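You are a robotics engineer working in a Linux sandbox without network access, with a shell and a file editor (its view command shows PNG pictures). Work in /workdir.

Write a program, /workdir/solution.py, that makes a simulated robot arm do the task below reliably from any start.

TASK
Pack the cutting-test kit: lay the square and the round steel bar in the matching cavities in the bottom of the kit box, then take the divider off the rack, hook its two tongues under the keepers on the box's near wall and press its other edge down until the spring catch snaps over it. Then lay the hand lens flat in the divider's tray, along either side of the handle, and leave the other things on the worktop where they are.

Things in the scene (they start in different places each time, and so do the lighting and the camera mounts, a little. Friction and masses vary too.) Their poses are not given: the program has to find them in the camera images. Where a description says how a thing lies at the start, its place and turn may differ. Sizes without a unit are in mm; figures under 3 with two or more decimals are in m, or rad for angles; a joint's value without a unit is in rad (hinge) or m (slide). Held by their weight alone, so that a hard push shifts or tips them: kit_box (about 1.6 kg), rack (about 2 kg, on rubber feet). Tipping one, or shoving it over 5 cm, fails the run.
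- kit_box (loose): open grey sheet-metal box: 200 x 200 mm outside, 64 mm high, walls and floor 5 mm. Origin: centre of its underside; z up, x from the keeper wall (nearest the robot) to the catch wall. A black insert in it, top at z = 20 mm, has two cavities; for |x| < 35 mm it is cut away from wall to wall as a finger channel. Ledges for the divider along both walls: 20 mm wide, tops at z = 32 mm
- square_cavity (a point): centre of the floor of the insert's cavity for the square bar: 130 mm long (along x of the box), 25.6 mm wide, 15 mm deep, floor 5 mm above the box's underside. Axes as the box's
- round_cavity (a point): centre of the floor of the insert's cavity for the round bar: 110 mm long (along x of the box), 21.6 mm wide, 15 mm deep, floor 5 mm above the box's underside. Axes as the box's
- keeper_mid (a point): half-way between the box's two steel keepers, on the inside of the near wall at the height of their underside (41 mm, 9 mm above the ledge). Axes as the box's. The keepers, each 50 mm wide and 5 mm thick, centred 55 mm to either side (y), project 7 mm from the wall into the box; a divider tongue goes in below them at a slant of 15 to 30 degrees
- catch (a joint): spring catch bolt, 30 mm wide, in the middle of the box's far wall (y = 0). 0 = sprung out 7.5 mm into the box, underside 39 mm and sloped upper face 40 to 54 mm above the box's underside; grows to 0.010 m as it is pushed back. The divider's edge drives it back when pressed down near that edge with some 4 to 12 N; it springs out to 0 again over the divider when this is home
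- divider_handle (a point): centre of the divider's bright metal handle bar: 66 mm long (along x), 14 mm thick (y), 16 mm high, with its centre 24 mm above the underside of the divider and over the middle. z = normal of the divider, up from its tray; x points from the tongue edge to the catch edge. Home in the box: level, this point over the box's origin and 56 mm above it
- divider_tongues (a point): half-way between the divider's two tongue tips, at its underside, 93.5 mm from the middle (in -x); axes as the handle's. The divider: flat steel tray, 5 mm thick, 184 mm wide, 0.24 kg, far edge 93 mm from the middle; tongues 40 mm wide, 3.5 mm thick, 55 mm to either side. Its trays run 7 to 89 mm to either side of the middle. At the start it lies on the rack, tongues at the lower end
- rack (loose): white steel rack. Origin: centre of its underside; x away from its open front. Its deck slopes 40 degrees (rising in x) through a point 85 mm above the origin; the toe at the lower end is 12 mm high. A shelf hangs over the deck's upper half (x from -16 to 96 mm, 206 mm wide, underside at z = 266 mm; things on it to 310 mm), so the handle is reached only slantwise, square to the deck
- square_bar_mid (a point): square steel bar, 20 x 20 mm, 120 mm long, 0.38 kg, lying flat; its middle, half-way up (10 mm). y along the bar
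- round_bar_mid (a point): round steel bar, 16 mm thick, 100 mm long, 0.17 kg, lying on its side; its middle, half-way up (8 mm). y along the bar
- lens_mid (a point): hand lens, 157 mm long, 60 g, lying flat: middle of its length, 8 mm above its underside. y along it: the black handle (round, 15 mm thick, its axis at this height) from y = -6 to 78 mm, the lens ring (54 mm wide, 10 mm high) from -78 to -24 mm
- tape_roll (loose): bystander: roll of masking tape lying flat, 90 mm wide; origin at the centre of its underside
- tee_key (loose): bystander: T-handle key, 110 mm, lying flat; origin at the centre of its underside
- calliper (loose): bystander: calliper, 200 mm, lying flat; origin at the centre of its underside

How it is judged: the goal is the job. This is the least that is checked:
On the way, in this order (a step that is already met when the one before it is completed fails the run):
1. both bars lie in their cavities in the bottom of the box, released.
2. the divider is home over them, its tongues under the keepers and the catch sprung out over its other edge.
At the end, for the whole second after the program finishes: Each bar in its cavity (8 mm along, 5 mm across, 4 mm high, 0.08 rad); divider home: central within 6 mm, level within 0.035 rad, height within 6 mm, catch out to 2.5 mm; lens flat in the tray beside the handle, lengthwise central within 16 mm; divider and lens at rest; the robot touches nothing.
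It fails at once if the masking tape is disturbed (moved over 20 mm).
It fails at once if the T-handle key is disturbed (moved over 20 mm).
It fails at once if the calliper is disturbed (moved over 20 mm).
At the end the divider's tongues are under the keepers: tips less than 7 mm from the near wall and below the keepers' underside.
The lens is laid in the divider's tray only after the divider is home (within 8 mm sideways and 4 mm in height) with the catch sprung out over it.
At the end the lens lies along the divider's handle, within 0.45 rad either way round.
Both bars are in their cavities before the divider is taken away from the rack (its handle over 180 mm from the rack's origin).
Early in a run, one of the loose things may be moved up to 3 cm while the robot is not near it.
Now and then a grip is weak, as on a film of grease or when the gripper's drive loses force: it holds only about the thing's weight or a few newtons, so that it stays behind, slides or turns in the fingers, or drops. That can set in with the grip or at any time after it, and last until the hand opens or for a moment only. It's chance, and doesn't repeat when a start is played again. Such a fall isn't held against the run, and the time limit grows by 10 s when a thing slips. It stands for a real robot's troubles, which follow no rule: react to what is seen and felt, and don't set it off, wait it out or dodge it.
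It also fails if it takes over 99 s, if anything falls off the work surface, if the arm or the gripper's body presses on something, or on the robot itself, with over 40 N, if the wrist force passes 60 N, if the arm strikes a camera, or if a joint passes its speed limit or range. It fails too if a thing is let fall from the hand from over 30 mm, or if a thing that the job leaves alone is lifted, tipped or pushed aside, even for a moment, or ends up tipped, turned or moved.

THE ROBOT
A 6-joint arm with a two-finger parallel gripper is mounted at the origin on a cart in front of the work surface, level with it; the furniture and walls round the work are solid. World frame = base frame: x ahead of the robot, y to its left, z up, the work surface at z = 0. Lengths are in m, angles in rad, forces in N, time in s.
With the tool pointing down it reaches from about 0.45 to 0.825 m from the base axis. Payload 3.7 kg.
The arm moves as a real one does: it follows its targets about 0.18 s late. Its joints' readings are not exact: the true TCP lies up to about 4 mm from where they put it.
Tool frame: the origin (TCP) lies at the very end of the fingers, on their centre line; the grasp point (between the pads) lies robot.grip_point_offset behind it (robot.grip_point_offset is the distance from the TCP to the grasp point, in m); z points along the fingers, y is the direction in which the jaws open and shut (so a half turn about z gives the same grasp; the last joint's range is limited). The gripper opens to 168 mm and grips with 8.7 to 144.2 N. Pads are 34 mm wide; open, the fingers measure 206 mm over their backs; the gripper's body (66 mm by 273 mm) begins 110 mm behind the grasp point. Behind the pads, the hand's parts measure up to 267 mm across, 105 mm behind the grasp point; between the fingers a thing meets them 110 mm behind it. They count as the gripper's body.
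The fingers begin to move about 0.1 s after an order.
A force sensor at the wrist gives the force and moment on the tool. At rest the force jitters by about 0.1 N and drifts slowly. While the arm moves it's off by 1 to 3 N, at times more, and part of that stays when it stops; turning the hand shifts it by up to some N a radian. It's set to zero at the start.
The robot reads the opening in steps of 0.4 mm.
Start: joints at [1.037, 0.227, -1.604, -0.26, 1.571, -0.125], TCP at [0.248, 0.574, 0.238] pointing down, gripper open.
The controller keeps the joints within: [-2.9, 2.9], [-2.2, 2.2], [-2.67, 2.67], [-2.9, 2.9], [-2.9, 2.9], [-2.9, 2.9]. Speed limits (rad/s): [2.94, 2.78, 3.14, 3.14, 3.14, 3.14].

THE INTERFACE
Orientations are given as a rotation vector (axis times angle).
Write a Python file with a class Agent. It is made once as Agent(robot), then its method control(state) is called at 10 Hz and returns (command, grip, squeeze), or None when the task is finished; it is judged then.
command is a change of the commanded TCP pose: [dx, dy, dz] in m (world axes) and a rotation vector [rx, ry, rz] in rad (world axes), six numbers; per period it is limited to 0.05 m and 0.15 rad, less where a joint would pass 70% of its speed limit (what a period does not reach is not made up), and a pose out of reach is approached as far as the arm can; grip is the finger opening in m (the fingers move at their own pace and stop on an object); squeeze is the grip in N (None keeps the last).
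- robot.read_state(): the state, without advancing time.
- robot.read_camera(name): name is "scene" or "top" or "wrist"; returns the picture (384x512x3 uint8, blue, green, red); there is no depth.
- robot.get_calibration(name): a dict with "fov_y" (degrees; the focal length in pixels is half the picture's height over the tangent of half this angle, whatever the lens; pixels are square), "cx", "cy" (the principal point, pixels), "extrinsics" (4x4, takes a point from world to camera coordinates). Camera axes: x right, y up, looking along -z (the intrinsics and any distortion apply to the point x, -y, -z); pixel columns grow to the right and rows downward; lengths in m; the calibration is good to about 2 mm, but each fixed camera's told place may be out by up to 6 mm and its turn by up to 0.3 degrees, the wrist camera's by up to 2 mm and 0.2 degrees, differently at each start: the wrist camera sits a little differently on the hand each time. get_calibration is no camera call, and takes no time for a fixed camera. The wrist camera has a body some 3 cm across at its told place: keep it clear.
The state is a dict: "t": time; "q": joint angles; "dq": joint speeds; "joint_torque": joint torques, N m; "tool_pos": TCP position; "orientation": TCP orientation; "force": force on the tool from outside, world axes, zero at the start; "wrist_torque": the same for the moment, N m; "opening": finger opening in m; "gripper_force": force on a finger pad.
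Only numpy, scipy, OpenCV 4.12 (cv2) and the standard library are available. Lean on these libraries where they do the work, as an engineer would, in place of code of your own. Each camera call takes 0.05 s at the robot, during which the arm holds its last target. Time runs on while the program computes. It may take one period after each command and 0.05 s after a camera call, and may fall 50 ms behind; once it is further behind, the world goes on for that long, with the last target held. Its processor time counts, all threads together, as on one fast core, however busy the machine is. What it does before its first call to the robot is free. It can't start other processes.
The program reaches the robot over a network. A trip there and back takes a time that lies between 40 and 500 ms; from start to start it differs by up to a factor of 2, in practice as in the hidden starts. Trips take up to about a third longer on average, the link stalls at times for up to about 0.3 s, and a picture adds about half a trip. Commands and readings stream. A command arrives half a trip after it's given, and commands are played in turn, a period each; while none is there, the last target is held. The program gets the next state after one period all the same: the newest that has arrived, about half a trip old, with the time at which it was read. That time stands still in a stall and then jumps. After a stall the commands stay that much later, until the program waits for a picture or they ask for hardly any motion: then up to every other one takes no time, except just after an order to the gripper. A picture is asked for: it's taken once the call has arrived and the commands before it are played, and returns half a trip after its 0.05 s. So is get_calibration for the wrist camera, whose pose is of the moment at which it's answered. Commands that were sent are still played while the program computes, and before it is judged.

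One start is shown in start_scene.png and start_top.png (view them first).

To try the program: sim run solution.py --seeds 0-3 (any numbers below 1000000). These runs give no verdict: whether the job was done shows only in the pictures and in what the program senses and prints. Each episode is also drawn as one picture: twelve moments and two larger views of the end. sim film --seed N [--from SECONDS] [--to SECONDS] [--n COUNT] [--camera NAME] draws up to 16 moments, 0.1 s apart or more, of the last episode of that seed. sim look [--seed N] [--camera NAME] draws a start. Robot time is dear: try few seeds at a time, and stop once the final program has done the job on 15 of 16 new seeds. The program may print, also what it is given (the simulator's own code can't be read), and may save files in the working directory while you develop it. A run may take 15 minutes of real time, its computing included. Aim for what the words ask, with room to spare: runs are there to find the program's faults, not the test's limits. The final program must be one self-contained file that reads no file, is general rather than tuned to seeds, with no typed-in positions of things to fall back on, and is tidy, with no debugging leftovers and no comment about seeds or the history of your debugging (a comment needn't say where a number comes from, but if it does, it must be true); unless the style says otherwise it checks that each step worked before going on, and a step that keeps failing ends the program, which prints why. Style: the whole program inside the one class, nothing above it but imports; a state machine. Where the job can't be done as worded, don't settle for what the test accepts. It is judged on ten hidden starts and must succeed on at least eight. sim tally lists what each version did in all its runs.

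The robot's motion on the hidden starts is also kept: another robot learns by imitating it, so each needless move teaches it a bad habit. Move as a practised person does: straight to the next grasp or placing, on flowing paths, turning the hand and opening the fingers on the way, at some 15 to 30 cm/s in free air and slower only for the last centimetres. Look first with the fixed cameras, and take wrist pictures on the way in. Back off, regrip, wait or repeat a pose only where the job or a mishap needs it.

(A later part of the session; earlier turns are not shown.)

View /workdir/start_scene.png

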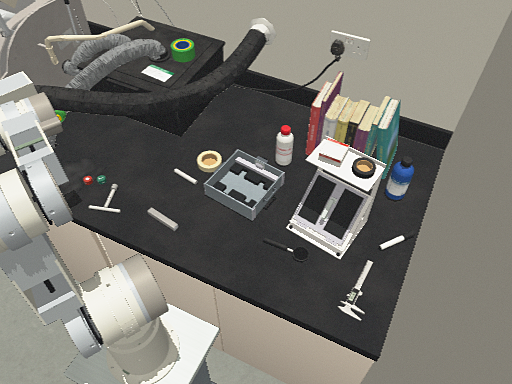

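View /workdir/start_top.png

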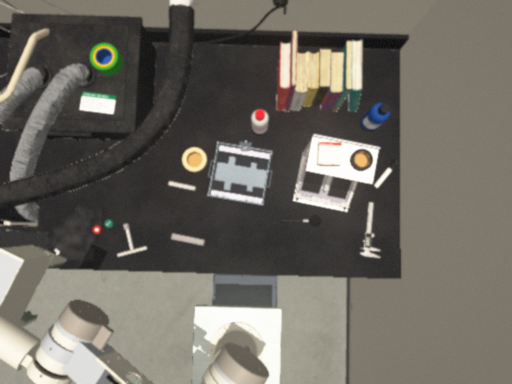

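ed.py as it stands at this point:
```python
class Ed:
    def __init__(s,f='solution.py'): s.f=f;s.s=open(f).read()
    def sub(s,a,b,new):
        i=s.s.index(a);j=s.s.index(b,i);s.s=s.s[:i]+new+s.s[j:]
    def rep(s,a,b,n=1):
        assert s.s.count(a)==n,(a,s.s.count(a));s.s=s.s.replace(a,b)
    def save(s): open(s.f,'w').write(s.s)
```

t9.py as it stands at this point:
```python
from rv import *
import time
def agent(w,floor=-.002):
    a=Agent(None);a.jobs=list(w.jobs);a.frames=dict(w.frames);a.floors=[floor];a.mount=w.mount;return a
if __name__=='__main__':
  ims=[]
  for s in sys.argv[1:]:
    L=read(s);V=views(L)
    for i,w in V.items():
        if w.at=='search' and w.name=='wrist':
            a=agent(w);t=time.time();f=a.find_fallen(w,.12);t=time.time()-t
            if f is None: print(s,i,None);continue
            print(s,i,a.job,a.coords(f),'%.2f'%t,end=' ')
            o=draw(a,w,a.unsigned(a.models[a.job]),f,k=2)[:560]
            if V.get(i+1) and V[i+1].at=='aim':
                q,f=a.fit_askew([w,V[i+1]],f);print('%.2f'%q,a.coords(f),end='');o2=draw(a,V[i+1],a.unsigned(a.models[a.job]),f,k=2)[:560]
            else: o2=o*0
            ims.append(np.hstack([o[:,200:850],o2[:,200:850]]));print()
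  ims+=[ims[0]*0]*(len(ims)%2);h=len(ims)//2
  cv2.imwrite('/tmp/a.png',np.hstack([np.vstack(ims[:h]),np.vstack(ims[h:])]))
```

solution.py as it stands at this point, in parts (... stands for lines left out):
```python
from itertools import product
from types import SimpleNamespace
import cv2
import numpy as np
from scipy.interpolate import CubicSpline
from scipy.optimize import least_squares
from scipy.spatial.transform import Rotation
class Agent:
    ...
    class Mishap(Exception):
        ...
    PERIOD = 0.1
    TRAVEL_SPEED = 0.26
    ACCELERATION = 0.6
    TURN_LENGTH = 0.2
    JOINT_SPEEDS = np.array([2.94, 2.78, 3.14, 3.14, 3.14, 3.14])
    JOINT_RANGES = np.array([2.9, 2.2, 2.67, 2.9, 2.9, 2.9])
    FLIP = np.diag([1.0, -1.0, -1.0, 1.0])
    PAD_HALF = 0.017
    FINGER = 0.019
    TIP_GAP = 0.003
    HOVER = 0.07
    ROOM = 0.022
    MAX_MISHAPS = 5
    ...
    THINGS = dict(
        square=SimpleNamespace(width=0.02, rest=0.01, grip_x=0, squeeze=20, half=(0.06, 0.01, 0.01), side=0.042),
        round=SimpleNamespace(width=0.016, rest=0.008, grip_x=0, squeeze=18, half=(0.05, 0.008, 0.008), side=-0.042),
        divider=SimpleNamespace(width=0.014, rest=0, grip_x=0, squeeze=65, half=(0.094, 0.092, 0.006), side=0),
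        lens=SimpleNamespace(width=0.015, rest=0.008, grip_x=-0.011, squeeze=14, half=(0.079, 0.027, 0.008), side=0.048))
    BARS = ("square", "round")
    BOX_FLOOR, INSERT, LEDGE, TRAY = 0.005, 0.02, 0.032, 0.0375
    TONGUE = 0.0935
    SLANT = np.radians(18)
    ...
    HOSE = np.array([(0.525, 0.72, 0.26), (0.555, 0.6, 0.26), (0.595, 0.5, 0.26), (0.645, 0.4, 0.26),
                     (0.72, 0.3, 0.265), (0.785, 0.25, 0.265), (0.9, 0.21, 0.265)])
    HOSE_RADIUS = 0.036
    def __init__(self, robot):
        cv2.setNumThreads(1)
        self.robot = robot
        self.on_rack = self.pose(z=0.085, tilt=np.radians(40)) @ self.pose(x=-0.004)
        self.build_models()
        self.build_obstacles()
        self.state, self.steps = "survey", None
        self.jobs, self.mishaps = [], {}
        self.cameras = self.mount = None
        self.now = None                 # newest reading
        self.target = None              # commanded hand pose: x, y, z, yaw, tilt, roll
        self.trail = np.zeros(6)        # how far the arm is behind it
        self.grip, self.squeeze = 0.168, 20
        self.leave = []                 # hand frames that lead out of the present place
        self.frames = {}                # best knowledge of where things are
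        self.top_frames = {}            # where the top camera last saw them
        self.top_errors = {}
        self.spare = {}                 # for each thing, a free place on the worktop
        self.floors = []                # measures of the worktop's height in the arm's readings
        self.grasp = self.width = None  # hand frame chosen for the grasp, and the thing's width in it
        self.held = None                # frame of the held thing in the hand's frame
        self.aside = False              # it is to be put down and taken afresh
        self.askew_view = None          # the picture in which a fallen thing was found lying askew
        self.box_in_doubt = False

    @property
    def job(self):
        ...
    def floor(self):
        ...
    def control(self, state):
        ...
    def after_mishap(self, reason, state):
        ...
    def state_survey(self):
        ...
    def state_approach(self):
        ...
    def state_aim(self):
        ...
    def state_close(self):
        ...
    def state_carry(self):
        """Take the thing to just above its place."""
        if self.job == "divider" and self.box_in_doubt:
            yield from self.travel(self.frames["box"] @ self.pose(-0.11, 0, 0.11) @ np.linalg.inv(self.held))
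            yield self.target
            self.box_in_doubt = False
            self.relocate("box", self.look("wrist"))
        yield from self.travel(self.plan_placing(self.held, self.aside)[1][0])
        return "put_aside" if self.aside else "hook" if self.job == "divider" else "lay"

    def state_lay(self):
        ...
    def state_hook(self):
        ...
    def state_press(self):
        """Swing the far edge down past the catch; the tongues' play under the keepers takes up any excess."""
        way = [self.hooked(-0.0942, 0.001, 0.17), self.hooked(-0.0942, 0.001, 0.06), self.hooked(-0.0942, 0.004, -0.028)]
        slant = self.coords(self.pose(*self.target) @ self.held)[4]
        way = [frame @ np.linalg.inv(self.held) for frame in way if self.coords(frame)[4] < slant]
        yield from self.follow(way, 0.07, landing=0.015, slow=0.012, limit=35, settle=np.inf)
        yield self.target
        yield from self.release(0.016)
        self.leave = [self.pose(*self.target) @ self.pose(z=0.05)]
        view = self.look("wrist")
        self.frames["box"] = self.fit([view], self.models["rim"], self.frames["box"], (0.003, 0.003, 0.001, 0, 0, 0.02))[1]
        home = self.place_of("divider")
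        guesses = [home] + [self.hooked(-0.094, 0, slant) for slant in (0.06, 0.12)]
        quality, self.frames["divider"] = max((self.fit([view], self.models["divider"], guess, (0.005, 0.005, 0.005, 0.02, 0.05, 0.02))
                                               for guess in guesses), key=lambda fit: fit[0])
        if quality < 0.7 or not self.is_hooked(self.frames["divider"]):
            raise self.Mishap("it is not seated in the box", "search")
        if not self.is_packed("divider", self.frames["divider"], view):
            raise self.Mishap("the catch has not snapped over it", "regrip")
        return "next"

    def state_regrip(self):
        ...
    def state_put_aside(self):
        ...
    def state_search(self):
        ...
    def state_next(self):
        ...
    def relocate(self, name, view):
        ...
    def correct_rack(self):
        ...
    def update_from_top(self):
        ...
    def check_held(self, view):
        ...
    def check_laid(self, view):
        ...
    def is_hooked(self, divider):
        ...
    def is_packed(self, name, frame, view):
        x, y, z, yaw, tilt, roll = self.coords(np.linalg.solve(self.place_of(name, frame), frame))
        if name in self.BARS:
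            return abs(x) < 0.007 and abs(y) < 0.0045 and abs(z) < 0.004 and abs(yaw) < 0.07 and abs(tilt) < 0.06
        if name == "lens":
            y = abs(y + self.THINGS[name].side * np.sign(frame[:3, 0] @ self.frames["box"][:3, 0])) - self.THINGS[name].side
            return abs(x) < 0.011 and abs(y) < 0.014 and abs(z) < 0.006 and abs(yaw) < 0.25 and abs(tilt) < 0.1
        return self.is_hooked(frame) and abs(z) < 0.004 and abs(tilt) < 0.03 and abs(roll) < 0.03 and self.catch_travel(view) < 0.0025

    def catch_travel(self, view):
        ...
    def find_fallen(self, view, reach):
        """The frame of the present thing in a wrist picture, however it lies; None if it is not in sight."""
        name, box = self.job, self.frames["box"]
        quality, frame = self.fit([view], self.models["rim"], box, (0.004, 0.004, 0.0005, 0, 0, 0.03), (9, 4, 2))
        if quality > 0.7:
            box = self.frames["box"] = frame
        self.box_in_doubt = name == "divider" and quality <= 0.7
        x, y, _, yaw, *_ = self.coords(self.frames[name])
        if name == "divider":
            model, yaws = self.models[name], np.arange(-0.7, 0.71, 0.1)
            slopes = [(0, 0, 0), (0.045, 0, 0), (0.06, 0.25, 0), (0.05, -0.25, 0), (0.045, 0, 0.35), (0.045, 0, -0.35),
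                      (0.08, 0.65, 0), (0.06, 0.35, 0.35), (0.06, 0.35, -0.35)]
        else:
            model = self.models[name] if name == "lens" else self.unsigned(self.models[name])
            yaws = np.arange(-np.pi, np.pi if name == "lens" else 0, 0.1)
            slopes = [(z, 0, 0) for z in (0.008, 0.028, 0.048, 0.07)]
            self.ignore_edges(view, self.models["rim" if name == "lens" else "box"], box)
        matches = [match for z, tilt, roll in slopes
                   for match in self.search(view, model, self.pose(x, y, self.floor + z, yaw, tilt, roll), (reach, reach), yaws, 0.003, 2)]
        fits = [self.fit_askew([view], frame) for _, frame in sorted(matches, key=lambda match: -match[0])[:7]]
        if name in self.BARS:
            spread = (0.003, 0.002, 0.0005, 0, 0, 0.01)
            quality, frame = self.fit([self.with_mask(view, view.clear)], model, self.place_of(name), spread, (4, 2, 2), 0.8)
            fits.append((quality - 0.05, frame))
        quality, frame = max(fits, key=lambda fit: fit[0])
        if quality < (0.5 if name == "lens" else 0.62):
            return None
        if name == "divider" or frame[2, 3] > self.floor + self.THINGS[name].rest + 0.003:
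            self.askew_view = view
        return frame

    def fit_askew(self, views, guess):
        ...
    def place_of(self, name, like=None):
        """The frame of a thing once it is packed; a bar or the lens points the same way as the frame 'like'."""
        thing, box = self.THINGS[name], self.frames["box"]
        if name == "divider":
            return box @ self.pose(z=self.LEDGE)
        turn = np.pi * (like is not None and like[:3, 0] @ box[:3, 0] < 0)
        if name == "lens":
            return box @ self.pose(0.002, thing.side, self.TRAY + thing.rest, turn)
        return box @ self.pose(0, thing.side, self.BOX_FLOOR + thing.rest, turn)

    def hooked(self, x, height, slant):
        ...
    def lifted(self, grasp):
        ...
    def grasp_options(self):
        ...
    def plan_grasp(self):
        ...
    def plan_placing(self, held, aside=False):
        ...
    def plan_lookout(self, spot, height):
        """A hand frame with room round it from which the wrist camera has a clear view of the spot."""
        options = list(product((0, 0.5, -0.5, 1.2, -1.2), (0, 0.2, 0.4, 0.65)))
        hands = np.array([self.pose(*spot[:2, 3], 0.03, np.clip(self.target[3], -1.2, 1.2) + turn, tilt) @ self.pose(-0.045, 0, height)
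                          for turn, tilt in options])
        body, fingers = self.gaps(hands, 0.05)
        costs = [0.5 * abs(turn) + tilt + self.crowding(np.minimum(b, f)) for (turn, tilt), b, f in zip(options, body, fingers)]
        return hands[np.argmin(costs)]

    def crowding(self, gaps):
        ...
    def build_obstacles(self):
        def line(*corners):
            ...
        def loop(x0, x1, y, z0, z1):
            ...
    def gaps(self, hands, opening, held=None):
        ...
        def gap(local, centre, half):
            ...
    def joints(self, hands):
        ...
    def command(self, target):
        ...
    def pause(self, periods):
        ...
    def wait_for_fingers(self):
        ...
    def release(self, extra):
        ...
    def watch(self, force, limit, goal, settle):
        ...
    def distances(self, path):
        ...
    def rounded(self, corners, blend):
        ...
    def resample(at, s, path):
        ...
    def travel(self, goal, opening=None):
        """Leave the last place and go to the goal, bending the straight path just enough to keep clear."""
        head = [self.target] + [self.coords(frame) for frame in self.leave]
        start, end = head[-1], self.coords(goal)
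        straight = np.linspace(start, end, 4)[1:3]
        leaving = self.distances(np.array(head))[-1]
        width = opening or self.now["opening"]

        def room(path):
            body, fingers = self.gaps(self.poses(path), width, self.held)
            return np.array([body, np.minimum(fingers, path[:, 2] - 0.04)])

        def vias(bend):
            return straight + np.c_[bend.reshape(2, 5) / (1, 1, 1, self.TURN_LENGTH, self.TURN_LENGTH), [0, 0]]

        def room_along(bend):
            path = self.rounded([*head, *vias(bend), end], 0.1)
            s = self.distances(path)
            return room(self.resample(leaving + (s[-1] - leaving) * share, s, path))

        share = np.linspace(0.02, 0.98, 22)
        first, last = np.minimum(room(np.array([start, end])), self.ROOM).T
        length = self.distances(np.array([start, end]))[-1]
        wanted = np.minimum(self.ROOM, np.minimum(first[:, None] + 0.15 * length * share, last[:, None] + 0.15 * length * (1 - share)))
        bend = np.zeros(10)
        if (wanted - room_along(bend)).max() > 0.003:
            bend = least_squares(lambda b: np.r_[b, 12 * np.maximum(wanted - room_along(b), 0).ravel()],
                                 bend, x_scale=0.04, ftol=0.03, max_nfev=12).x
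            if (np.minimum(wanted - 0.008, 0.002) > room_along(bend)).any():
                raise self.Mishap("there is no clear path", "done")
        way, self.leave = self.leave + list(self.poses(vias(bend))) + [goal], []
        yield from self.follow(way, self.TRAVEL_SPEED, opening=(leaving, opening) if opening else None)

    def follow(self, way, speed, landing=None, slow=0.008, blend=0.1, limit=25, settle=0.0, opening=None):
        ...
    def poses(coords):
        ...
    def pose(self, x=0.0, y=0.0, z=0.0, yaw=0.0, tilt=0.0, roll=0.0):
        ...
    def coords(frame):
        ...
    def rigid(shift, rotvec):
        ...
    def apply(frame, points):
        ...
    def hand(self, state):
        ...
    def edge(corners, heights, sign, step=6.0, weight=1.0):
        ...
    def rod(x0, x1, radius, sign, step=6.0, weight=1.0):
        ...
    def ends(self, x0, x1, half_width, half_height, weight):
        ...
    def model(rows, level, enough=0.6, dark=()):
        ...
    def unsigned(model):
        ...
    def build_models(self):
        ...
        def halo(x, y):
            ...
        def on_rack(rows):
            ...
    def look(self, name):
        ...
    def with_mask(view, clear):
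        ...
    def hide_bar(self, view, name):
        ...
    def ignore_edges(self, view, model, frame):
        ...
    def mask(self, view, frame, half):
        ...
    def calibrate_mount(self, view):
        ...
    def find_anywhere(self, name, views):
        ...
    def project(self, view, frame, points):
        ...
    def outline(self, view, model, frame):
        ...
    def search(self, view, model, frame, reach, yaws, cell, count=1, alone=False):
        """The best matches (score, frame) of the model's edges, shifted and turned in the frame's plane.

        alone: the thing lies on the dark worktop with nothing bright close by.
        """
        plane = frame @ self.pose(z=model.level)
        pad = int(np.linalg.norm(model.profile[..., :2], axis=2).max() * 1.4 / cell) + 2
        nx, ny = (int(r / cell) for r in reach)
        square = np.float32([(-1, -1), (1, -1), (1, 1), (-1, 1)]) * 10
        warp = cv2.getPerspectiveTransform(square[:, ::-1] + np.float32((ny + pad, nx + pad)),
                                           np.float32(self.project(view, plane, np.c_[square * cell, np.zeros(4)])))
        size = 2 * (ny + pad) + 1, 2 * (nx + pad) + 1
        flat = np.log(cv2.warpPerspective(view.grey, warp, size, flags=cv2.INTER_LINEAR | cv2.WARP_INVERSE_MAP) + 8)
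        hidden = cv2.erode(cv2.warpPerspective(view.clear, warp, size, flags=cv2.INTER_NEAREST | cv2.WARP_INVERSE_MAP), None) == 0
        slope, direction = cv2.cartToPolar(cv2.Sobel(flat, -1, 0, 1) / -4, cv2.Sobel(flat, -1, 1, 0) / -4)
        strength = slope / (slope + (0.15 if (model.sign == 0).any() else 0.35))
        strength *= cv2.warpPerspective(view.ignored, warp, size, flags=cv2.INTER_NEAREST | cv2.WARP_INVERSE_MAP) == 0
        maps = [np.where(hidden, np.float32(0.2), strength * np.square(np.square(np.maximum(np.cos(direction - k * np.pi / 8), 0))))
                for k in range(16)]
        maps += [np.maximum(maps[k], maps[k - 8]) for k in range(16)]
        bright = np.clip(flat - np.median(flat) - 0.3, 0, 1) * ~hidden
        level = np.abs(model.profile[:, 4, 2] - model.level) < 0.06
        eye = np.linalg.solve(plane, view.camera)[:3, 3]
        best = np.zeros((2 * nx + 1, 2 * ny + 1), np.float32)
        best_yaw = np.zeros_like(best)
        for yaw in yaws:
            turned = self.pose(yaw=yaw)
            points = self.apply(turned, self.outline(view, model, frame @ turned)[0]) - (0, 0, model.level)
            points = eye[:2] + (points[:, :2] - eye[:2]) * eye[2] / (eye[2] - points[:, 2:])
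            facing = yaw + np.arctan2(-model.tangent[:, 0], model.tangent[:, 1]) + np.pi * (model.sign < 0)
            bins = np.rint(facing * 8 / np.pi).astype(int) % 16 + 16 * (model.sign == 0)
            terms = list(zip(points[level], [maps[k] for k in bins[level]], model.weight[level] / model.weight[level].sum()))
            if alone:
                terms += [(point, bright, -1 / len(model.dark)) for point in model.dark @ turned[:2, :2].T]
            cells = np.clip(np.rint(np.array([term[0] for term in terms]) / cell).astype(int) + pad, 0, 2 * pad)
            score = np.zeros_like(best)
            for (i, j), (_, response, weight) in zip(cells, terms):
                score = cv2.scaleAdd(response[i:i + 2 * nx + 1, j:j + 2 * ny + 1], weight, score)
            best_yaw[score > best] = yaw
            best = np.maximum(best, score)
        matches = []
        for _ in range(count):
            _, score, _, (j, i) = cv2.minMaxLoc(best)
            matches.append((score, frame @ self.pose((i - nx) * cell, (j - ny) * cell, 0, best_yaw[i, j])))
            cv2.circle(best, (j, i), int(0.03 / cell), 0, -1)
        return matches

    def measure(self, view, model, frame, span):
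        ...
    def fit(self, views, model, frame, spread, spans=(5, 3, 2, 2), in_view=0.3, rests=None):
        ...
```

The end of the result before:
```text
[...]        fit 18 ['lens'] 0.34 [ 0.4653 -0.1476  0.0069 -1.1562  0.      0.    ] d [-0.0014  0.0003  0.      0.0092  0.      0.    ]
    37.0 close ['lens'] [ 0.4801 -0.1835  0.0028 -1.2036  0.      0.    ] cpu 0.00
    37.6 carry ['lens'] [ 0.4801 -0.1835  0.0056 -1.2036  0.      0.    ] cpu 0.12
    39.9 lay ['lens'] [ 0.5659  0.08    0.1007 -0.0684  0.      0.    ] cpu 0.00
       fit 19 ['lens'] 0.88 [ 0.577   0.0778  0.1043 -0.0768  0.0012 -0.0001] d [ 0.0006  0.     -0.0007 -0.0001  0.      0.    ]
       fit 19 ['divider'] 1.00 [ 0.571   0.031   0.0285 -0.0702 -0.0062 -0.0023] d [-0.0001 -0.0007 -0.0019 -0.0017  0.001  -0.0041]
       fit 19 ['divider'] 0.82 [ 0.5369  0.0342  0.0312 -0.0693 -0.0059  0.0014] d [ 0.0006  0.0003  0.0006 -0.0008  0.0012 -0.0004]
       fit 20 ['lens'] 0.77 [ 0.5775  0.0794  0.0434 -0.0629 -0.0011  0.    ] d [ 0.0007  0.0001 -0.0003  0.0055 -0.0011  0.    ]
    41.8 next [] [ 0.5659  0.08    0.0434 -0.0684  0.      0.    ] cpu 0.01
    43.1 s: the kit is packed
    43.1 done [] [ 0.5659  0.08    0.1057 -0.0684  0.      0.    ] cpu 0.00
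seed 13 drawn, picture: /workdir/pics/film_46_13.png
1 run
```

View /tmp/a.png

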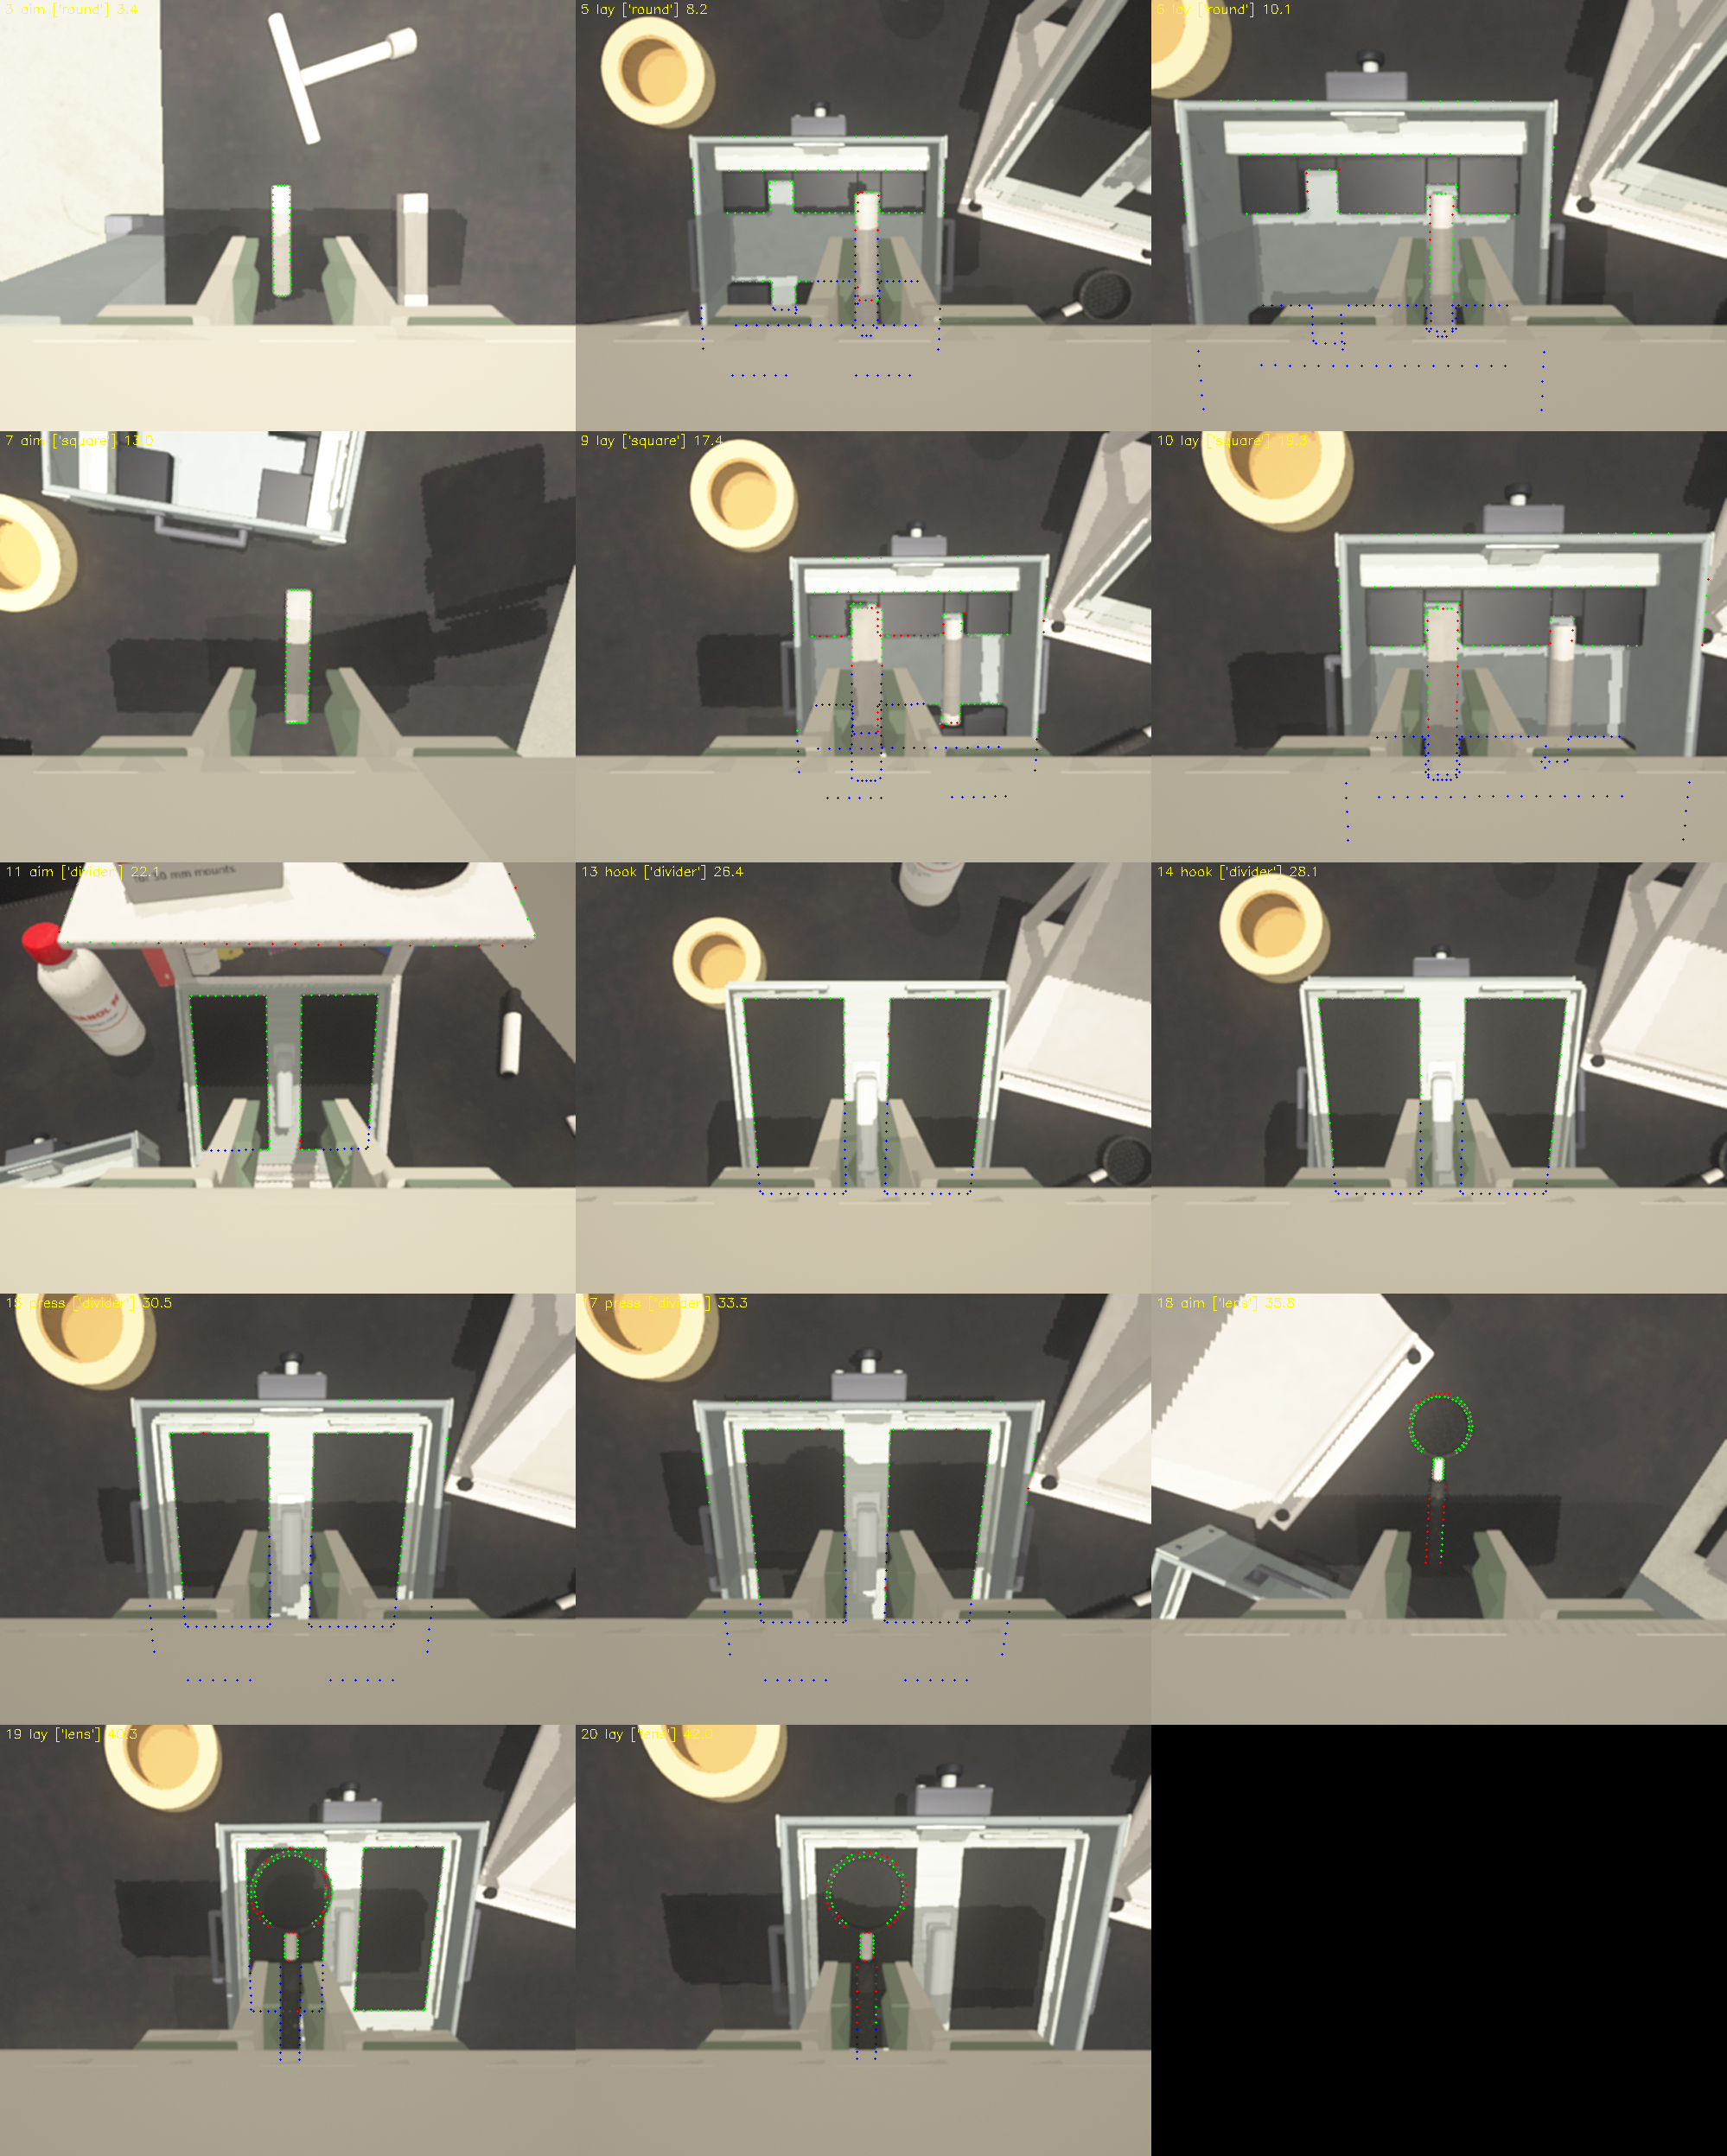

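```bash
cd /workdir && python3 -m pyflakes solution.py 2>&1 | head; awk 'length>120{print FILENAME": "FNR": "length}' solution.py | wc -l; awk 'length>120{print FNR": "$0}' solution.py; python3 - <<'P'
import re,ast
s=open('solution.py').read()
for n in set(re.findall(r'def (\w+)',s))|set(re.findall(r'\b([A-Z_]{3,})\b',s))|set(re.findall(r'self\.(\w+)',s)):
    if len(re.findall(r'\b'+n+r'\b',s))<2: print('once',n)
P
```

```text
33
46:         lens=SimpleNamespace(width=0.015, rest=0.008, grip_x=-0.011, squeeze=14, half=(0.079, 0.027, 0.008), side=0.048))
214:         way = [self.hooked(-0.0942, 0.001, 0.17), self.hooked(-0.0942, 0.001, 0.06), self.hooked(-0.0942, 0.004, -0.028)]
222:         self.frames["box"] = self.fit([view], self.models["rim"], self.frames["box"], (0.003, 0.003, 0.001, 0, 0, 0.02))[1]
225:         quality, self.frames["divider"] = max((self.fit([view], self.models["divider"], guess, (0.005, 0.005, 0.005, 0.02, 0.05, 0.02))
343:             quality, frame = self.fit([view], self.unsigned(model), view.hand @ self.held, (0.002, 0.001, 0.0005, 0, 0.01, 0.005), (4, 2, 2))
347:             quality, frame = self.fit([view], model, view.hand @ self.held, (0.002, 0.001, 0.002, 0.005, 0.003, 0.005), (4, 2, 2))
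369:             self.frames["box"] = self.fit([box_view], self.models["box"], self.frames["box"], (0.002, 0.002, 0.001, 0, 0, 0.01), (3, 2, 2))[1]
379:         return -0.099 < x < -0.09 and abs(y) < 0.006 and abs(z - self.LEDGE) < 0.007 and abs(yaw) < 0.06 and slant < 0.45
386:             y = abs(y + self.THINGS[name].side * np.sign(frame[:3, 0] @ self.frames["box"][:3, 0])) - self.THINGS[name].side
388:         return self.is_hooked(frame) and abs(z) < 0.004 and abs(tilt) < 0.03 and abs(roll) < 0.03 and self.catch_travel(view) < 0.0025
415:                    for match in self.search(view, model, self.pose(x, y, self.floor + z, yaw, tilt, roll), (reach, reach), yaws, 0.003, 2)]
419:             quality, frame = self.fit([self.with_mask(view, view.clear)], model, self.place_of(name), spread, (4, 2, 2), 0.8)
438:         for level, tilt in product((0, self.TRAY) if name == "lens" else (0, self.BOX_FLOOR, self.INSERT), (0, 0.2, -0.2, 0.6, -0.6)):
440:             middle = eye + (guess[:3, 3] - eye) * (height + length * abs(np.sin(tilt)) - eye[2]) / (guess[2, 3] - eye[2])
477:             return [(lean, frame @ self.pose(z=0.0125 + 0.008 * lean, tilt=lean), thing.width, False) for lean in (0, 0.12, 0.24)]
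480:         shifts = (0, -0.015) if name == "lens" else (0, -0.008, -0.016, 0.008) + ((-0.035, 0.035) if self.askew_view else ())
489:             grasp = frame @ self.pose(yaw=quarters * np.pi / 2) @ self.pose(x, 0, self.PAD_HALF * abs(np.sin(lean)) - depth, tilt=lean)
505:             body, fingers = self.gaps(np.array([grasp, grasp @ self.pose(z=self.HOVER), self.lifted(grasp)]), width + 0.01)
535:             short = max(self.THINGS[name].half[0] + 0.085 * self.coords(down)[4] - 0.08, 0) * (name in self.BARS and not aside)
546:         hands = np.array([self.pose(*spot[:2, 3], 0.03, np.clip(self.target[3], -1.2, 1.2) + turn, tilt) @ self.pose(-0.045, 0, height)
549:         costs = [0.5 * abs(turn) + tilt + self.crowding(np.minimum(b, f)) for (turn, tilt), b, f in zip(options, body, fingers)]
584:         shoulder_room = np.hypot(np.linalg.norm(forearm_end[:, :2], axis=1), np.maximum(forearm_end[:, 2] - 0.15, 0)) - 0.18
607:         return np.c_[q1, q2, -bend, pitch - q2 - bend, q5, -q6], base.apply(np.c_[x, np.full_like(x, 0.078), z + 0.3096])
644:             raise self.Mishap("it has slipped out of the fingers", "approach" if stayed and self.state == "carry" else "search")
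698:         wanted = np.minimum(self.ROOM, np.minimum(first[:, None] + 0.15 * length * share, last[:, None] + 0.15 * length * (1 - share)))
724:         v = np.minimum(speed, np.minimum(0.58 / (joint_rates.max(1) + 1e-6), np.sqrt(1.5 * self.ACCELERATION / (bend + 1e-6))))
742:             if np.linalg.norm(self.now["tool_pos"] - self.target[:3]) < 0.004 or (yield from self.watch(force, limit, way[-1], settle)):
830:         walls = [[(99.6, -78), (99.6, -28)], [(99.6, 28), (99.6, 78)], [(78, 99.6), (38, 99.6)], [(-38, 99.6), (-78, 99.6)]]
924:         yaws = np.arange(0, 2 * np.pi, 0.11) if name == "lens" else np.arange(0, np.pi, 0.087) if loose else np.arange(-0.9, 0.91, 0.075)
928:             fits = [self.fit([v], model, frame, (0.01, 0.01, 0, 0, 0, 0.1), (3, 2, 2) if v is view else (6, 3, 2)) for v in views]
960:         hidden = cv2.erode(cv2.warpPerspective(view.clear, warp, size, flags=cv2.INTER_NEAREST | cv2.WARP_INVERSE_MAP), None) == 0
964:         maps = [np.where(hidden, np.float32(0.2), strength * np.square(np.square(np.maximum(np.cos(direction - k * np.pi / 8), 0))))
978:             terms = list(zip(points[level], [maps[k] for k in bins[level]], model.weight[level] / model.weight[level].sum()))
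once state_carry
once state_put_aside
once state_search
once __init__
once state_next
once state_hook
once state_survey
once control
once state_press
once state_close
once YZY
once state_regrip
once state_lay
once state_approach
once ZYX
once TCP
once state_aim
```

```bash
cd /workdir && cp solution.py v2.py && python3 - <<'P'
from ed import Ed
e=Ed()
R=e.rep
R("""        lens=SimpleNamespace(width=0.015, rest=0.008, grip_x=-0.011, squeeze=14, half=(0.079, 0.027, 0.008), side=0.048))""",
"""        lens=SimpleNamespace(width=0.015, rest=0.008, grip_x=-0.011, squeeze=14, half=(0.079, 0.027, 0.008),
                             side=0.048))""")
R("""        way = [self.hooked(-0.0942, 0.001, 0.17), self.hooked(-0.0942, 0.001, 0.06), self.hooked(-0.0942, 0.004, -0.028)]
""","""        way = [self.hooked(-0.0942, height, slant) for height, slant in ((0.001, 0.17), (0.001, 0.06), (0.004, -0.028))]
""")
e.sub("""        self.frames["box"] = self.fit([view], self.models["rim"], self.frames["box"], (0.003""","""        if quality < 0.7 or not self.is_hooked""",
"""        spread = (0.003, 0.003, 0.001, 0, 0, 0.02)
        self.frames["box"] = self.fit([view], self.models["rim"], self.frames["box"], spread)[1]
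        guesses = [self.place_of("divider")] + [self.hooked(-0.094, 0, slant) for slant in (0.06, 0.12)]
        spread = (0.005, 0.005, 0.005, 0.02, 0.05, 0.02)
        fits = [self.fit([view], self.models["divider"], guess, spread) for guess in guesses]
        quality, self.frames["divider"] = max(fits, key=lambda fit: fit[0])
""")
R("""            quality, frame = self.fit([view], self.unsigned(model), view.hand @ self.held, (0.002, 0.001, 0.0005, 0, 0.01, 0.005), (4, 2, 2))
""","""            quality, frame = self.fit([view], self.unsigned(model), view.hand @ self.held,
                                      (0.002, 0.001, 0.0005, 0, 0.01, 0.005), (4, 2, 2))
""")
R("""            quality, frame = self.fit([view], model, view.hand @ self.held, (0.002, 0.001, 0.002, 0.005, 0.003, 0.005), (4, 2, 2))
""","""            quality, frame = self.fit([view], model, view.hand @ self.held,
                                      (0.002, 0.001, 0.002, 0.005, 0.003, 0.005), (4, 2, 2))
""")
R("""self.frames["box"], (0.002, 0.002, 0.001, 0, 0, 0.01), (3, 2, 2))[1]""","""self.frames["box"],
                                          (0.002, 0.002, 0.001, 0, 0, 0.01), (3, 2, 2))[1]""")
R("""        return -0.099 < x < -0.09 and abs(y) < 0.006 and abs(z - self.LEDGE) < 0.007 and abs(yaw) < 0.06 and slant < 0.45
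""","""        on_ledge = -0.099 < x < -0.09 and abs(y) < 0.006 and abs(z - self.LEDGE) < 0.007
        return on_ledge and abs(yaw) < 0.06 and slant < 0.45
""")
R("""            y = abs(y + self.THINGS[name].side * np.sign(frame[:3, 0] @ self.frames["box"][:3, 0])) - self.THINGS[name].side
""","""            # Either tray will do.
            y = abs(np.linalg.solve(self.frames["box"], frame)[1, 3]) - self.THINGS[name].side
""")
R("""        return self.is_hooked(frame) and abs(z) < 0.004 and abs(tilt) < 0.03 and abs(roll) < 0.03 and self.catch_travel(view) < 0.0025
""","""        level = abs(z) < 0.004 and abs(tilt) < 0.03 and abs(roll) < 0.03
        return level and self.is_hooked(frame) and self.catch_travel(view) < 0.0025
""")
R("""        matches = [match for z, tilt, roll in slopes
                   for match in self.search(view, model, self.pose(x, y, self.floor + z, yaw, tilt, roll), (reach, reach), yaws, 0.003, 2)]
""","""        planes = [self.pose(x, y, self.floor + z, yaw, tilt, roll) for z, tilt, roll in slopes]
        matches = [match for plane in planes for match in self.search(view, model, plane, (reach, reach), yaws, 0.003, 2)]
""")
R("""            spread = (0.003, 0.002, 0.0005, 0, 0, 0.01)
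            quality, frame = self.fit([self.with_mask(view, view.clear)], model, self.place_of(name), spread, (4, 2, 2), 0.8)
""","""            quality, frame = self.fit([self.with_mask(view, view.clear)], model, self.place_of(name),
                                      (0.003, 0.002, 0.0005, 0, 0, 0.01), (4, 2, 2), 0.8)
""")
R("""        fits = []
        for level, tilt in product((0, self.TRAY) if name == "lens" else (0, self.BOX_FLOOR, self.INSERT), (0, 0.2, -0.2, 0.6, -0.6)):
            height = self.floor + level + thing.rest
            middle = eye + (guess[:3, 3] - eye) * (height + length * abs(np.sin(tilt)) - eye[2]) / (guess[2, 3] - eye[2])
""","""        levels = (0, self.TRAY) if name == "lens" else (0, self.BOX_FLOOR, self.INSERT)
        ray, fits = guess[:3, 3] - eye, []
        for level, tilt in product(levels, (0, 0.2, -0.2, 0.6, -0.6)):
            height = self.floor + level + thing.rest
            middle = eye + ray * (height + length * abs(np.sin(tilt)) - eye[2]) / ray[2]
""")
R("""thing.width, False) for lean in (0, 0.12, 0.24)]""","""thing.width, False)
                    for lean in (0, 0.12, 0.24)]""")
R("""        shifts = (0, -0.015) if name == "lens" else (0, -0.008, -0.016, 0.008) + ((-0.035, 0.035) if self.askew_view else ())
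""","""        near_ends = (-0.035, 0.035) if self.askew_view else ()
        shifts = (0, -0.015) if name == "lens" else (0, -0.008, -0.016, 0.008) + near_ends
""")
R("""            grasp = frame @ self.pose(yaw=quarters * np.pi / 2) @ self.pose(x, 0, self.PAD_HALF * abs(np.sin(lean)) - depth, tilt=lean)
""","""            z = self.PAD_HALF * abs(np.sin(lean)) - depth
            grasp = frame @ self.pose(yaw=quarters * np.pi / 2) @ self.pose(x, 0, z, tilt=lean)
""")
R("""            body, fingers = self.gaps(np.array([grasp, grasp @ self.pose(z=self.HOVER), self.lifted(grasp)]), width + 0.01)
""","""            hands = np.array([grasp, grasp @ self.pose(z=self.HOVER), self.lifted(grasp)])
            body, fingers = self.gaps(hands, width + 0.01)
""")
R("""            short = max(self.THINGS[name].half[0] + 0.085 * self.coords(down)[4] - 0.08, 0) * (name in self.BARS and not aside)
""","""            overlap = self.THINGS[name].half[0] + 0.085 * self.coords(down)[4] - 0.08
            short = max(overlap, 0) if name in self.BARS and not aside else 0
""")
e.sub("""        hands = np.array([self.pose(*spot[:2, 3], 0.03""","""        return hands[np.argmin(costs)]""",
"""        heading, back = np.clip(self.target[3], -1.2, 1.2), self.pose(-0.045, 0, height)
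        hands = np.array([self.pose(*spot[:2, 3], 0.03, heading + turn, tilt) @ back for turn, tilt in options])
        gaps = np.minimum(*self.gaps(hands, 0.05))
        costs = [0.5 * abs(turn) + tilt + self.crowding(gap) for (turn, tilt), gap in zip(options, gaps)]
""")
R("""        shoulder_room = np.hypot(np.linalg.norm(forearm_end[:, :2], axis=1), np.maximum(forearm_end[:, 2] - 0.15, 0)) - 0.18
""","""        from_axis = np.linalg.norm(forearm_end[:, :2], axis=1)
        shoulder_room = np.hypot(from_axis, np.maximum(forearm_end[:, 2] - 0.15, 0)) - 0.18
""")
R("""        return np.c_[q1, q2, -bend, pitch - q2 - bend, q5, -q6], base.apply(np.c_[x, np.full_like(x, 0.078), z + 0.3096])
""","""        angles = np.c_[q1, q2, -bend, pitch - q2 - bend, q5, -q6]
        return angles, base.apply(np.c_[x, np.full_like(x, 0.078), z + 0.3096])
""")
R("""            raise self.Mishap("it has slipped out of the fingers", "approach" if stayed and self.state == "carry" else "search")
""","""            remedy = "approach" if stayed and self.state == "carry" else "search"
            raise self.Mishap("it has slipped out of the fingers", remedy)
""")
e.sub("""        length = self.distances(np.array([start, end]))[-1]""","""        bend = np.zeros(10)""",
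"""        growth = 0.15 * self.distances(np.array([start, end]))[-1]
        wanted = np.minimum(first[:, None] + growth * share, last[:, None] + growth * (1 - share)).clip(max=self.ROOM)
""")
R("""        v = np.minimum(speed, np.minimum(0.58 / (joint_rates.max(1) + 1e-6), np.sqrt(1.5 * self.ACCELERATION / (bend + 1e-6))))
""","""        v = np.minimum(speed, 0.58 / (joint_rates.max(1) + 1e-6))
        v = np.minimum(v, np.sqrt(1.5 * self.ACCELERATION / (bend + 1e-6)))
""")
R("""            if np.linalg.norm(self.now["tool_pos"] - self.target[:3]) < 0.004 or (yield from self.watch(force, limit, way[-1], settle)):
""","""            arrived = np.linalg.norm(self.now["tool_pos"] - self.target[:3]) < 0.004
            if arrived or (yield from self.watch(force, limit, way[-1], settle)):
""")
R("""[(99.6, 28), (99.6, 78)], [(78""","""[(99.6, 28), (99.6, 78)],
                 [(78""")
R("""        yaws = np.arange(0, 2 * np.pi, 0.11) if name == "lens" else np.arange(0, np.pi, 0.087) if loose else np.arange(-0.9, 0.91, 0.075)
        view, cell = (views[1], 0.003) if name == "lens" else (views[0], 0.004)
""","""        if name == "lens":
            view, cell, yaws = views[1], 0.003, np.arange(0, 2 * np.pi, 0.11)
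        else:
            view, cell, yaws = views[0], 0.004, np.arange(0, np.pi, 0.087) if loose else np.arange(-0.9, 0.91, 0.075)
""")
R("""(3, 2, 2) if v is view else (6, 3, 2)) for v in views]""","""(3, 2, 2) if v is view else (6, 3, 2))
                    for v in views]""")
e.sub("""        flat = np.log(cv2.warpPerspective""","""        maps += [np.maximum(maps[k]""",
"""
        def flatten(image, interpolation=cv2.INTER_NEAREST):
            return cv2.warpPerspective(image, warp, size, flags=interpolation | cv2.WARP_INVERSE_MAP)

        flat = np.log(flatten(view.grey, cv2.INTER_LINEAR) + 8)
        hidden = cv2.erode(flatten(view.clear), None) == 0
        slope, direction = cv2.cartToPolar(cv2.Sobel(flat, -1, 0, 1) / -4, cv2.Sobel(flat, -1, 1, 0) / -4)
        strength = slope / (slope + (0.15 if (model.sign == 0).any() else 0.35)) * (flatten(view.ignored) == 0)
        alignments = [np.square(np.square(np.maximum(np.cos(direction - k * np.pi / 8), 0))) for k in range(16)]
        maps = [np.where(hidden, np.float32(0.2), strength * alignment) for alignment in alignments]
""")
R("""            terms = list(zip(points[level], [maps[k] for k in bins[level]], model.weight[level] / model.weight[level].sum()))
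""","""            weights = model.weight[level] / model.weight[level].sum()
            terms = list(zip(points[level], [maps[k] for k in bins[level]], weights))
""")
R("""        self.top_errors = {}
""","""        self.top_errors = {}            # wrist camera's place of a thing minus the top camera's
""")
R("""        self.box_in_doubt = False

    @property""","""        self.box_in_doubt = False       # the box may have moved since the wrist camera saw it

    @property""")
e.save()
P
awk 'length>120{print FNR": "$0}' solution.py; cat off.py | head -40; python3 off.py 2>&1 | tail -25; python3 t9.py 11 | tail -8
```

```text
423:         matches = [match for plane in planes for match in self.search(view, model, plane, (reach, reach), yaws, 0.003, 2)]
from util import *
import sys,time
from solution import Agent
class Fake:
    def __init__(s,d): s.d=d
    def read_camera(s,n): return s.d[n]
    def read_state(s): return s.d['state']
    def get_calibration(s,n): return s.d[n+'_cal']
def start(seed):
    d=load(seed);a=Agent(Fake(d));a.now=d['state'];a.target=a.coords(a.hand(a.now));list(a.state_survey());return a
def plan(a,verbose=True):
    line='';T=0;mins=[]
    def go(g,held=None,op=.03):
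        nonlocal T
        p=[];t1=time.time()
        for t in g: a.target=np.array(t);p.append(t)
        T+=len(p)*.1;b,f=a.gaps(a.poses(np.array(p)),op,held);mins.append((round(b.min()*1000),round(f[len(f)//4:].min()*1000),round((time.time()-t1)*100)));return np.array(p)
    a.now=dict(a.now)
    while a.jobs:
        n=a.jobs[0];w=a.THINGS[n].width;a.now['opening']=w
        t0=time.time();a.plan_grasp();g=a.grasp;w=a.width;a.now['opening']=w;t0=time.time()-t0
        go(a.travel(g@a.pose(z=a.HOVER),w+.03),op=w+.03);go(a.follow([g],.15,.03))
        a.held=np.linalg.inv(g)@a.frames[n];a.leave=[a.lifted(g)]
        way=a.plan_placing(a.held,a.aside)[1];go(a.travel(way[0]),a.held,w);go(a.follow(way[1:],.14,.03))
        line+=f' | {n[:3]} lean {a.coords(np.linalg.inv(a.held))[4]:.2f} x {np.linalg.inv(a.held)[0,3]*1000:.0f} roll {a.target[5]:.2f} {mins[-4]}{mins[-2]}'.replace(', ',',')
        if n=='divider': a.frames[n]=a.frames['box']@a.pose(z=.032);a.leave=[way[1]@a.pose(z=.06)]
        else: a.leave=[way[1],way[0]@a.pose(z=.015)]
        held=a.held;a.held=None
        if a.aside: line+='ASIDE';a.frames[n]=way[-1]@held
        else: a.jobs.pop(0)
    return f'{T:.0f}s'+line
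if __name__=='__main__':
  for s in range(20):
    t=time.time();a=start(s);t=time.time()-t
    if s==0: print(a.joints(a.hand(a.now)[None]),a.now['q'])
    try: print(s,f'{t:.2f}',plan(a))
    except Agent.Mishap as e: print(s,a.jobs,e,a.coords(a.frames[a.jobs[0]]))
(array([[ 1.0369,  0.2272, -1.6043, -0.2596,  1.5708, -0.1251]]), array([[0.1314, 0.3755, 0.5516]])) [ 1.0369  0.2272 -1.6042 -0.2595  1.5708 -0.1251]
0 0.44 31s | rou lean 0.15 x 4 roll -0.10 (67,200,1)(33,22,13) | squ lean 0.15 x 5 roll 0.00 (24,26,1)(38,22,9) | div lean -0.00 x 0 roll -0.00 (34,50,1)(30,12,10) | len lean 0.00 x -11 roll 0.00 (21,22,11)(21,22,13)
1 0.40 30s | squ lean 0.15 x 4 roll 0.00 (80,139,0)(63,22,8) | rou lean 0.35 x 8 roll 0.00 (63,20,0)(27,22,10) | div lean -0.00 x 0 roll 0.00 (31,31,0)(32,12,11) | len lean 0.00 x -11 roll 0.00 (16,22,5)(50,22,9)
2 0.37 30s | rou lean 0.15 x 4 roll -0.00 (26,78,1)(22,22,9) | squ lean 0.35 x 8 roll 0.00 (25,22,7)(24,22,15) | div lean -0.00 x -0 roll 0.00 (53,33,1)(39,12,9) | len lean 0.00 x -11 roll 0.00 (48,21,0)(49,16,12)
3 0.39 31s | squ lean 0.15 x 5 roll -0.00 (60,147,1)(60,22,8) | rou lean 0.35 x 8 roll -0.00 (33,30,1)(31,22,9) | div lean 0.00 x 0 roll 0.00 (44,30,1)(39,12,11) | len lean 0.00 x -11 roll 0.00 (39,23,7)(57,21,10)
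4 0.44 31s | squ lean 0.15 x 5 roll -0.00 (60,141,1)(59,22,12) | rou lean 0.35 x 8 roll -0.00 (26,26,1)(25,22,11) | div lean -0.00 x 0 roll -0.00 (42,29,0)(38,12,15) | len lean 0.00 x -11 roll 0.00 (38,22,1)(26,21,9)
5 0.42 30s | rou lean 0.15 x 5 roll -0.00 (57,207,0)(49,22,9) | squ lean 0.15 x -5 roll -0.00 (22,23,1)(22,22,9) | div lean -0.00 x 0 roll -0.00 (62,46,1)(41,12,15) | len lean 0.00 x -11 roll 0.00 (43,20,1)(31,21,8)
6 0.38 31s | rou lean 0.15 x 4 roll -0.00 (51,208,1)(26,22,13) | squ lean 0.45 x 8 roll 0.00 (23,22,6)(24,22,9) | div lean -0.00 x 0 roll -0.00 (37,34,1)(38,12,14) | len lean 0.00 x -11 roll 0.00 (20,22,11)(47,20,11)
7 0.41 31s | squ lean 0.15 x 5 roll -0.00 (88,105,1)(88,22,9) | rou lean 0.35 x 8 roll 0.00 (28,21,1)(27,22,17) | div lean -0.00 x -0 roll -0.00 (52,28,1)(39,12,9) | len lean 0.00 x -11 roll 0.00 (64,23,1)(56,22,14)
8 0.41 32s | squ lean 0.15 x 5 roll 0.00 (84,22,1)(56,20,11) | rou lean 0.15 x 4 roll 0.00 (26,24,1)(25,22,12) | div lean -0.00 x 0 roll -0.00 (32,37,1)(39,12,9) | len lean 0.00 x -11 roll 0.00 (35,26,1)(40,22,10)
9 0.40 31s | rou lean 0.45 x 8 roll -0.00 (54,145,1)(23,22,8) | squ lean 0.35 x 8 roll 0.00 (22,22,6)(25,22,10) | div lean 0.00 x 0 roll 0.00 (31,36,1)(2,12,12) | len lean 0.00 x -11 roll 0.00 (5,22,9)(33,21,9)
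10 0.40 33s | squ lean 0.15 x 4 roll -0.00 (72,174,1)(39,22,11) | rou lean 0.45 x 8 roll 0.00 (29,22,8)(28,22,6) | div lean 0.00 x 0 roll -0.00 (46,36,1)(28,12,9) | len lean 0.00 x -11 roll 0.00 (45,26,1)(28,22,9)
11 0.42 31s | squ lean 0.15 x 5 roll -0.00 (54,146,1)(53,22,9) | rou lean 0.00 x 0 roll 0.00 (31,27,1)(23,22,13) | div lean 0.00 x -0 roll 0.00 (19,32,12)(39,12,11) | len lean 0.00 x -11 roll 0.00 (31,24,1)(44,22,7)
12 0.41 32s | rou lean 0.15 x 4 roll -0.00 (75,58,1)(60,22,11) | squ lean 0.65 x -8 roll -0.00 (31,22,7)(24,22,12) | div lean -0.00 x 0 roll 0.00 (22,49,7)(39,12,9) | len lean 0.00 x -11 roll 0.00 (59,22,1)(59,19,18)
13 0.45 30s | rou lean 0.15 x 4 roll 0.00 (45,115,1)(41,22,12) | squ lean 0.00 x 0 roll 0.00 (33,21,1)(26,22,14) | div lean 0.00 x 0 roll -0.00 (66,36,1)(39,12,10) | len lean 0.00 x -11 roll 0.00 (51,21,1)(62,17,11)
14 0.42 31s | squ lean 0.15 x 4 roll 0.00 (77,110,1)(78,22,10) | rou lean 0.15 x 5 roll -0.17 (26,25,1)(26,22,13) | div lean -0.00 x 0 roll -0.00 (22,50,12)(22,12,11) | len lean 0.00 x -11 roll 0.00 (22,28,14)(23,22,12)
15 0.41 37s | squ lean 0.15 x 4 roll 0.00 (76,116,1)(68,22,11) | rou lean 0.35 x 0 roll 0.00 (58,21,9)(32,46,0)ASIDE | rou lean 0.15 x -4 roll 0.00 (33,78,1)(33,22,12) | div lean 0.00 x 0 roll 0.00 (51,37,0)(39,12,8) | len lean 0.00 x -11 roll 0.00 (45,26,1)(45,22,10)
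16 0.44 32s | rou lean 0.00 x -0 roll -0.10 (49,166,1)(36,22,11) | squ lean 0.35 x 8 roll -0.00 (24,24,1)(23,22,8) | div lean 0.00 x 0 roll 0.00 (52,49,1)(30,12,12) | len lean 0.00 x -11 roll 0.00 (29,22,1)(49,22,7)
17 0.39 30s | squ lean 0.00 x -0 roll 0.00 (53,188,1)(42,22,11) | rou lean 0.15 x 4 roll -0.10 (45,28,1)(36,22,11) | div lean 0.00 x 0 roll -0.00 (21,43,12)(21,12,9) | len lean 0.00 x -11 roll 0.00 (21,21,8)(22,21,10)
18 0.45 29s | squ lean 0.15 x 4 roll -0.00 (90,153,1)(86,22,10) | rou lean 0.15 x -5 roll 0.00 (31,27,1)(32,21,15) | div lean 0.00 x 0 roll 0.00 (62,31,1)(38,12,12) | len lean 0.00 x -11 roll 0.00 (38,22,11)(26,20,9)
19 0.39 31s | squ lean 0.15 x 5 roll -0.00 (86,121,1)(80,22,17) | rou lean 0.65 x -8 roll -0.00 (27,22,6)(23,22,9) | div lean -0.00 x 0 roll -0.00 (22,29,0)(27,12,12) | len lean 0.00 x -11 roll 0.00 (23,25,7)(24,22,13)
11 5 square [ 0.622   0.1182  0.0438 -1.9892  0.6385  0.    ] 0.18 0.75 [ 0.624   0.1199  0.0477 -1.9831  0.7208  0.    ]
11 12 round [ 0.6018  0.1273  0.0094 -2.6535  0.0683  0.    ] 0.13 0.97 [ 0.602   0.1269  0.0066 -2.6611 -0.      0.    ]
11 19 divider [ 0.5987 -0.0614  0.0602 -0.24   -0.0022  0.0002] 0.18 0.95 [ 0.5995 -0.0617  0.0611 -0.2405 -0.0071 -0.0023]
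11 26 lens [ 0.598  -0.0691  0.0435 -0.2663 -0.      0.    ] 0.30
```

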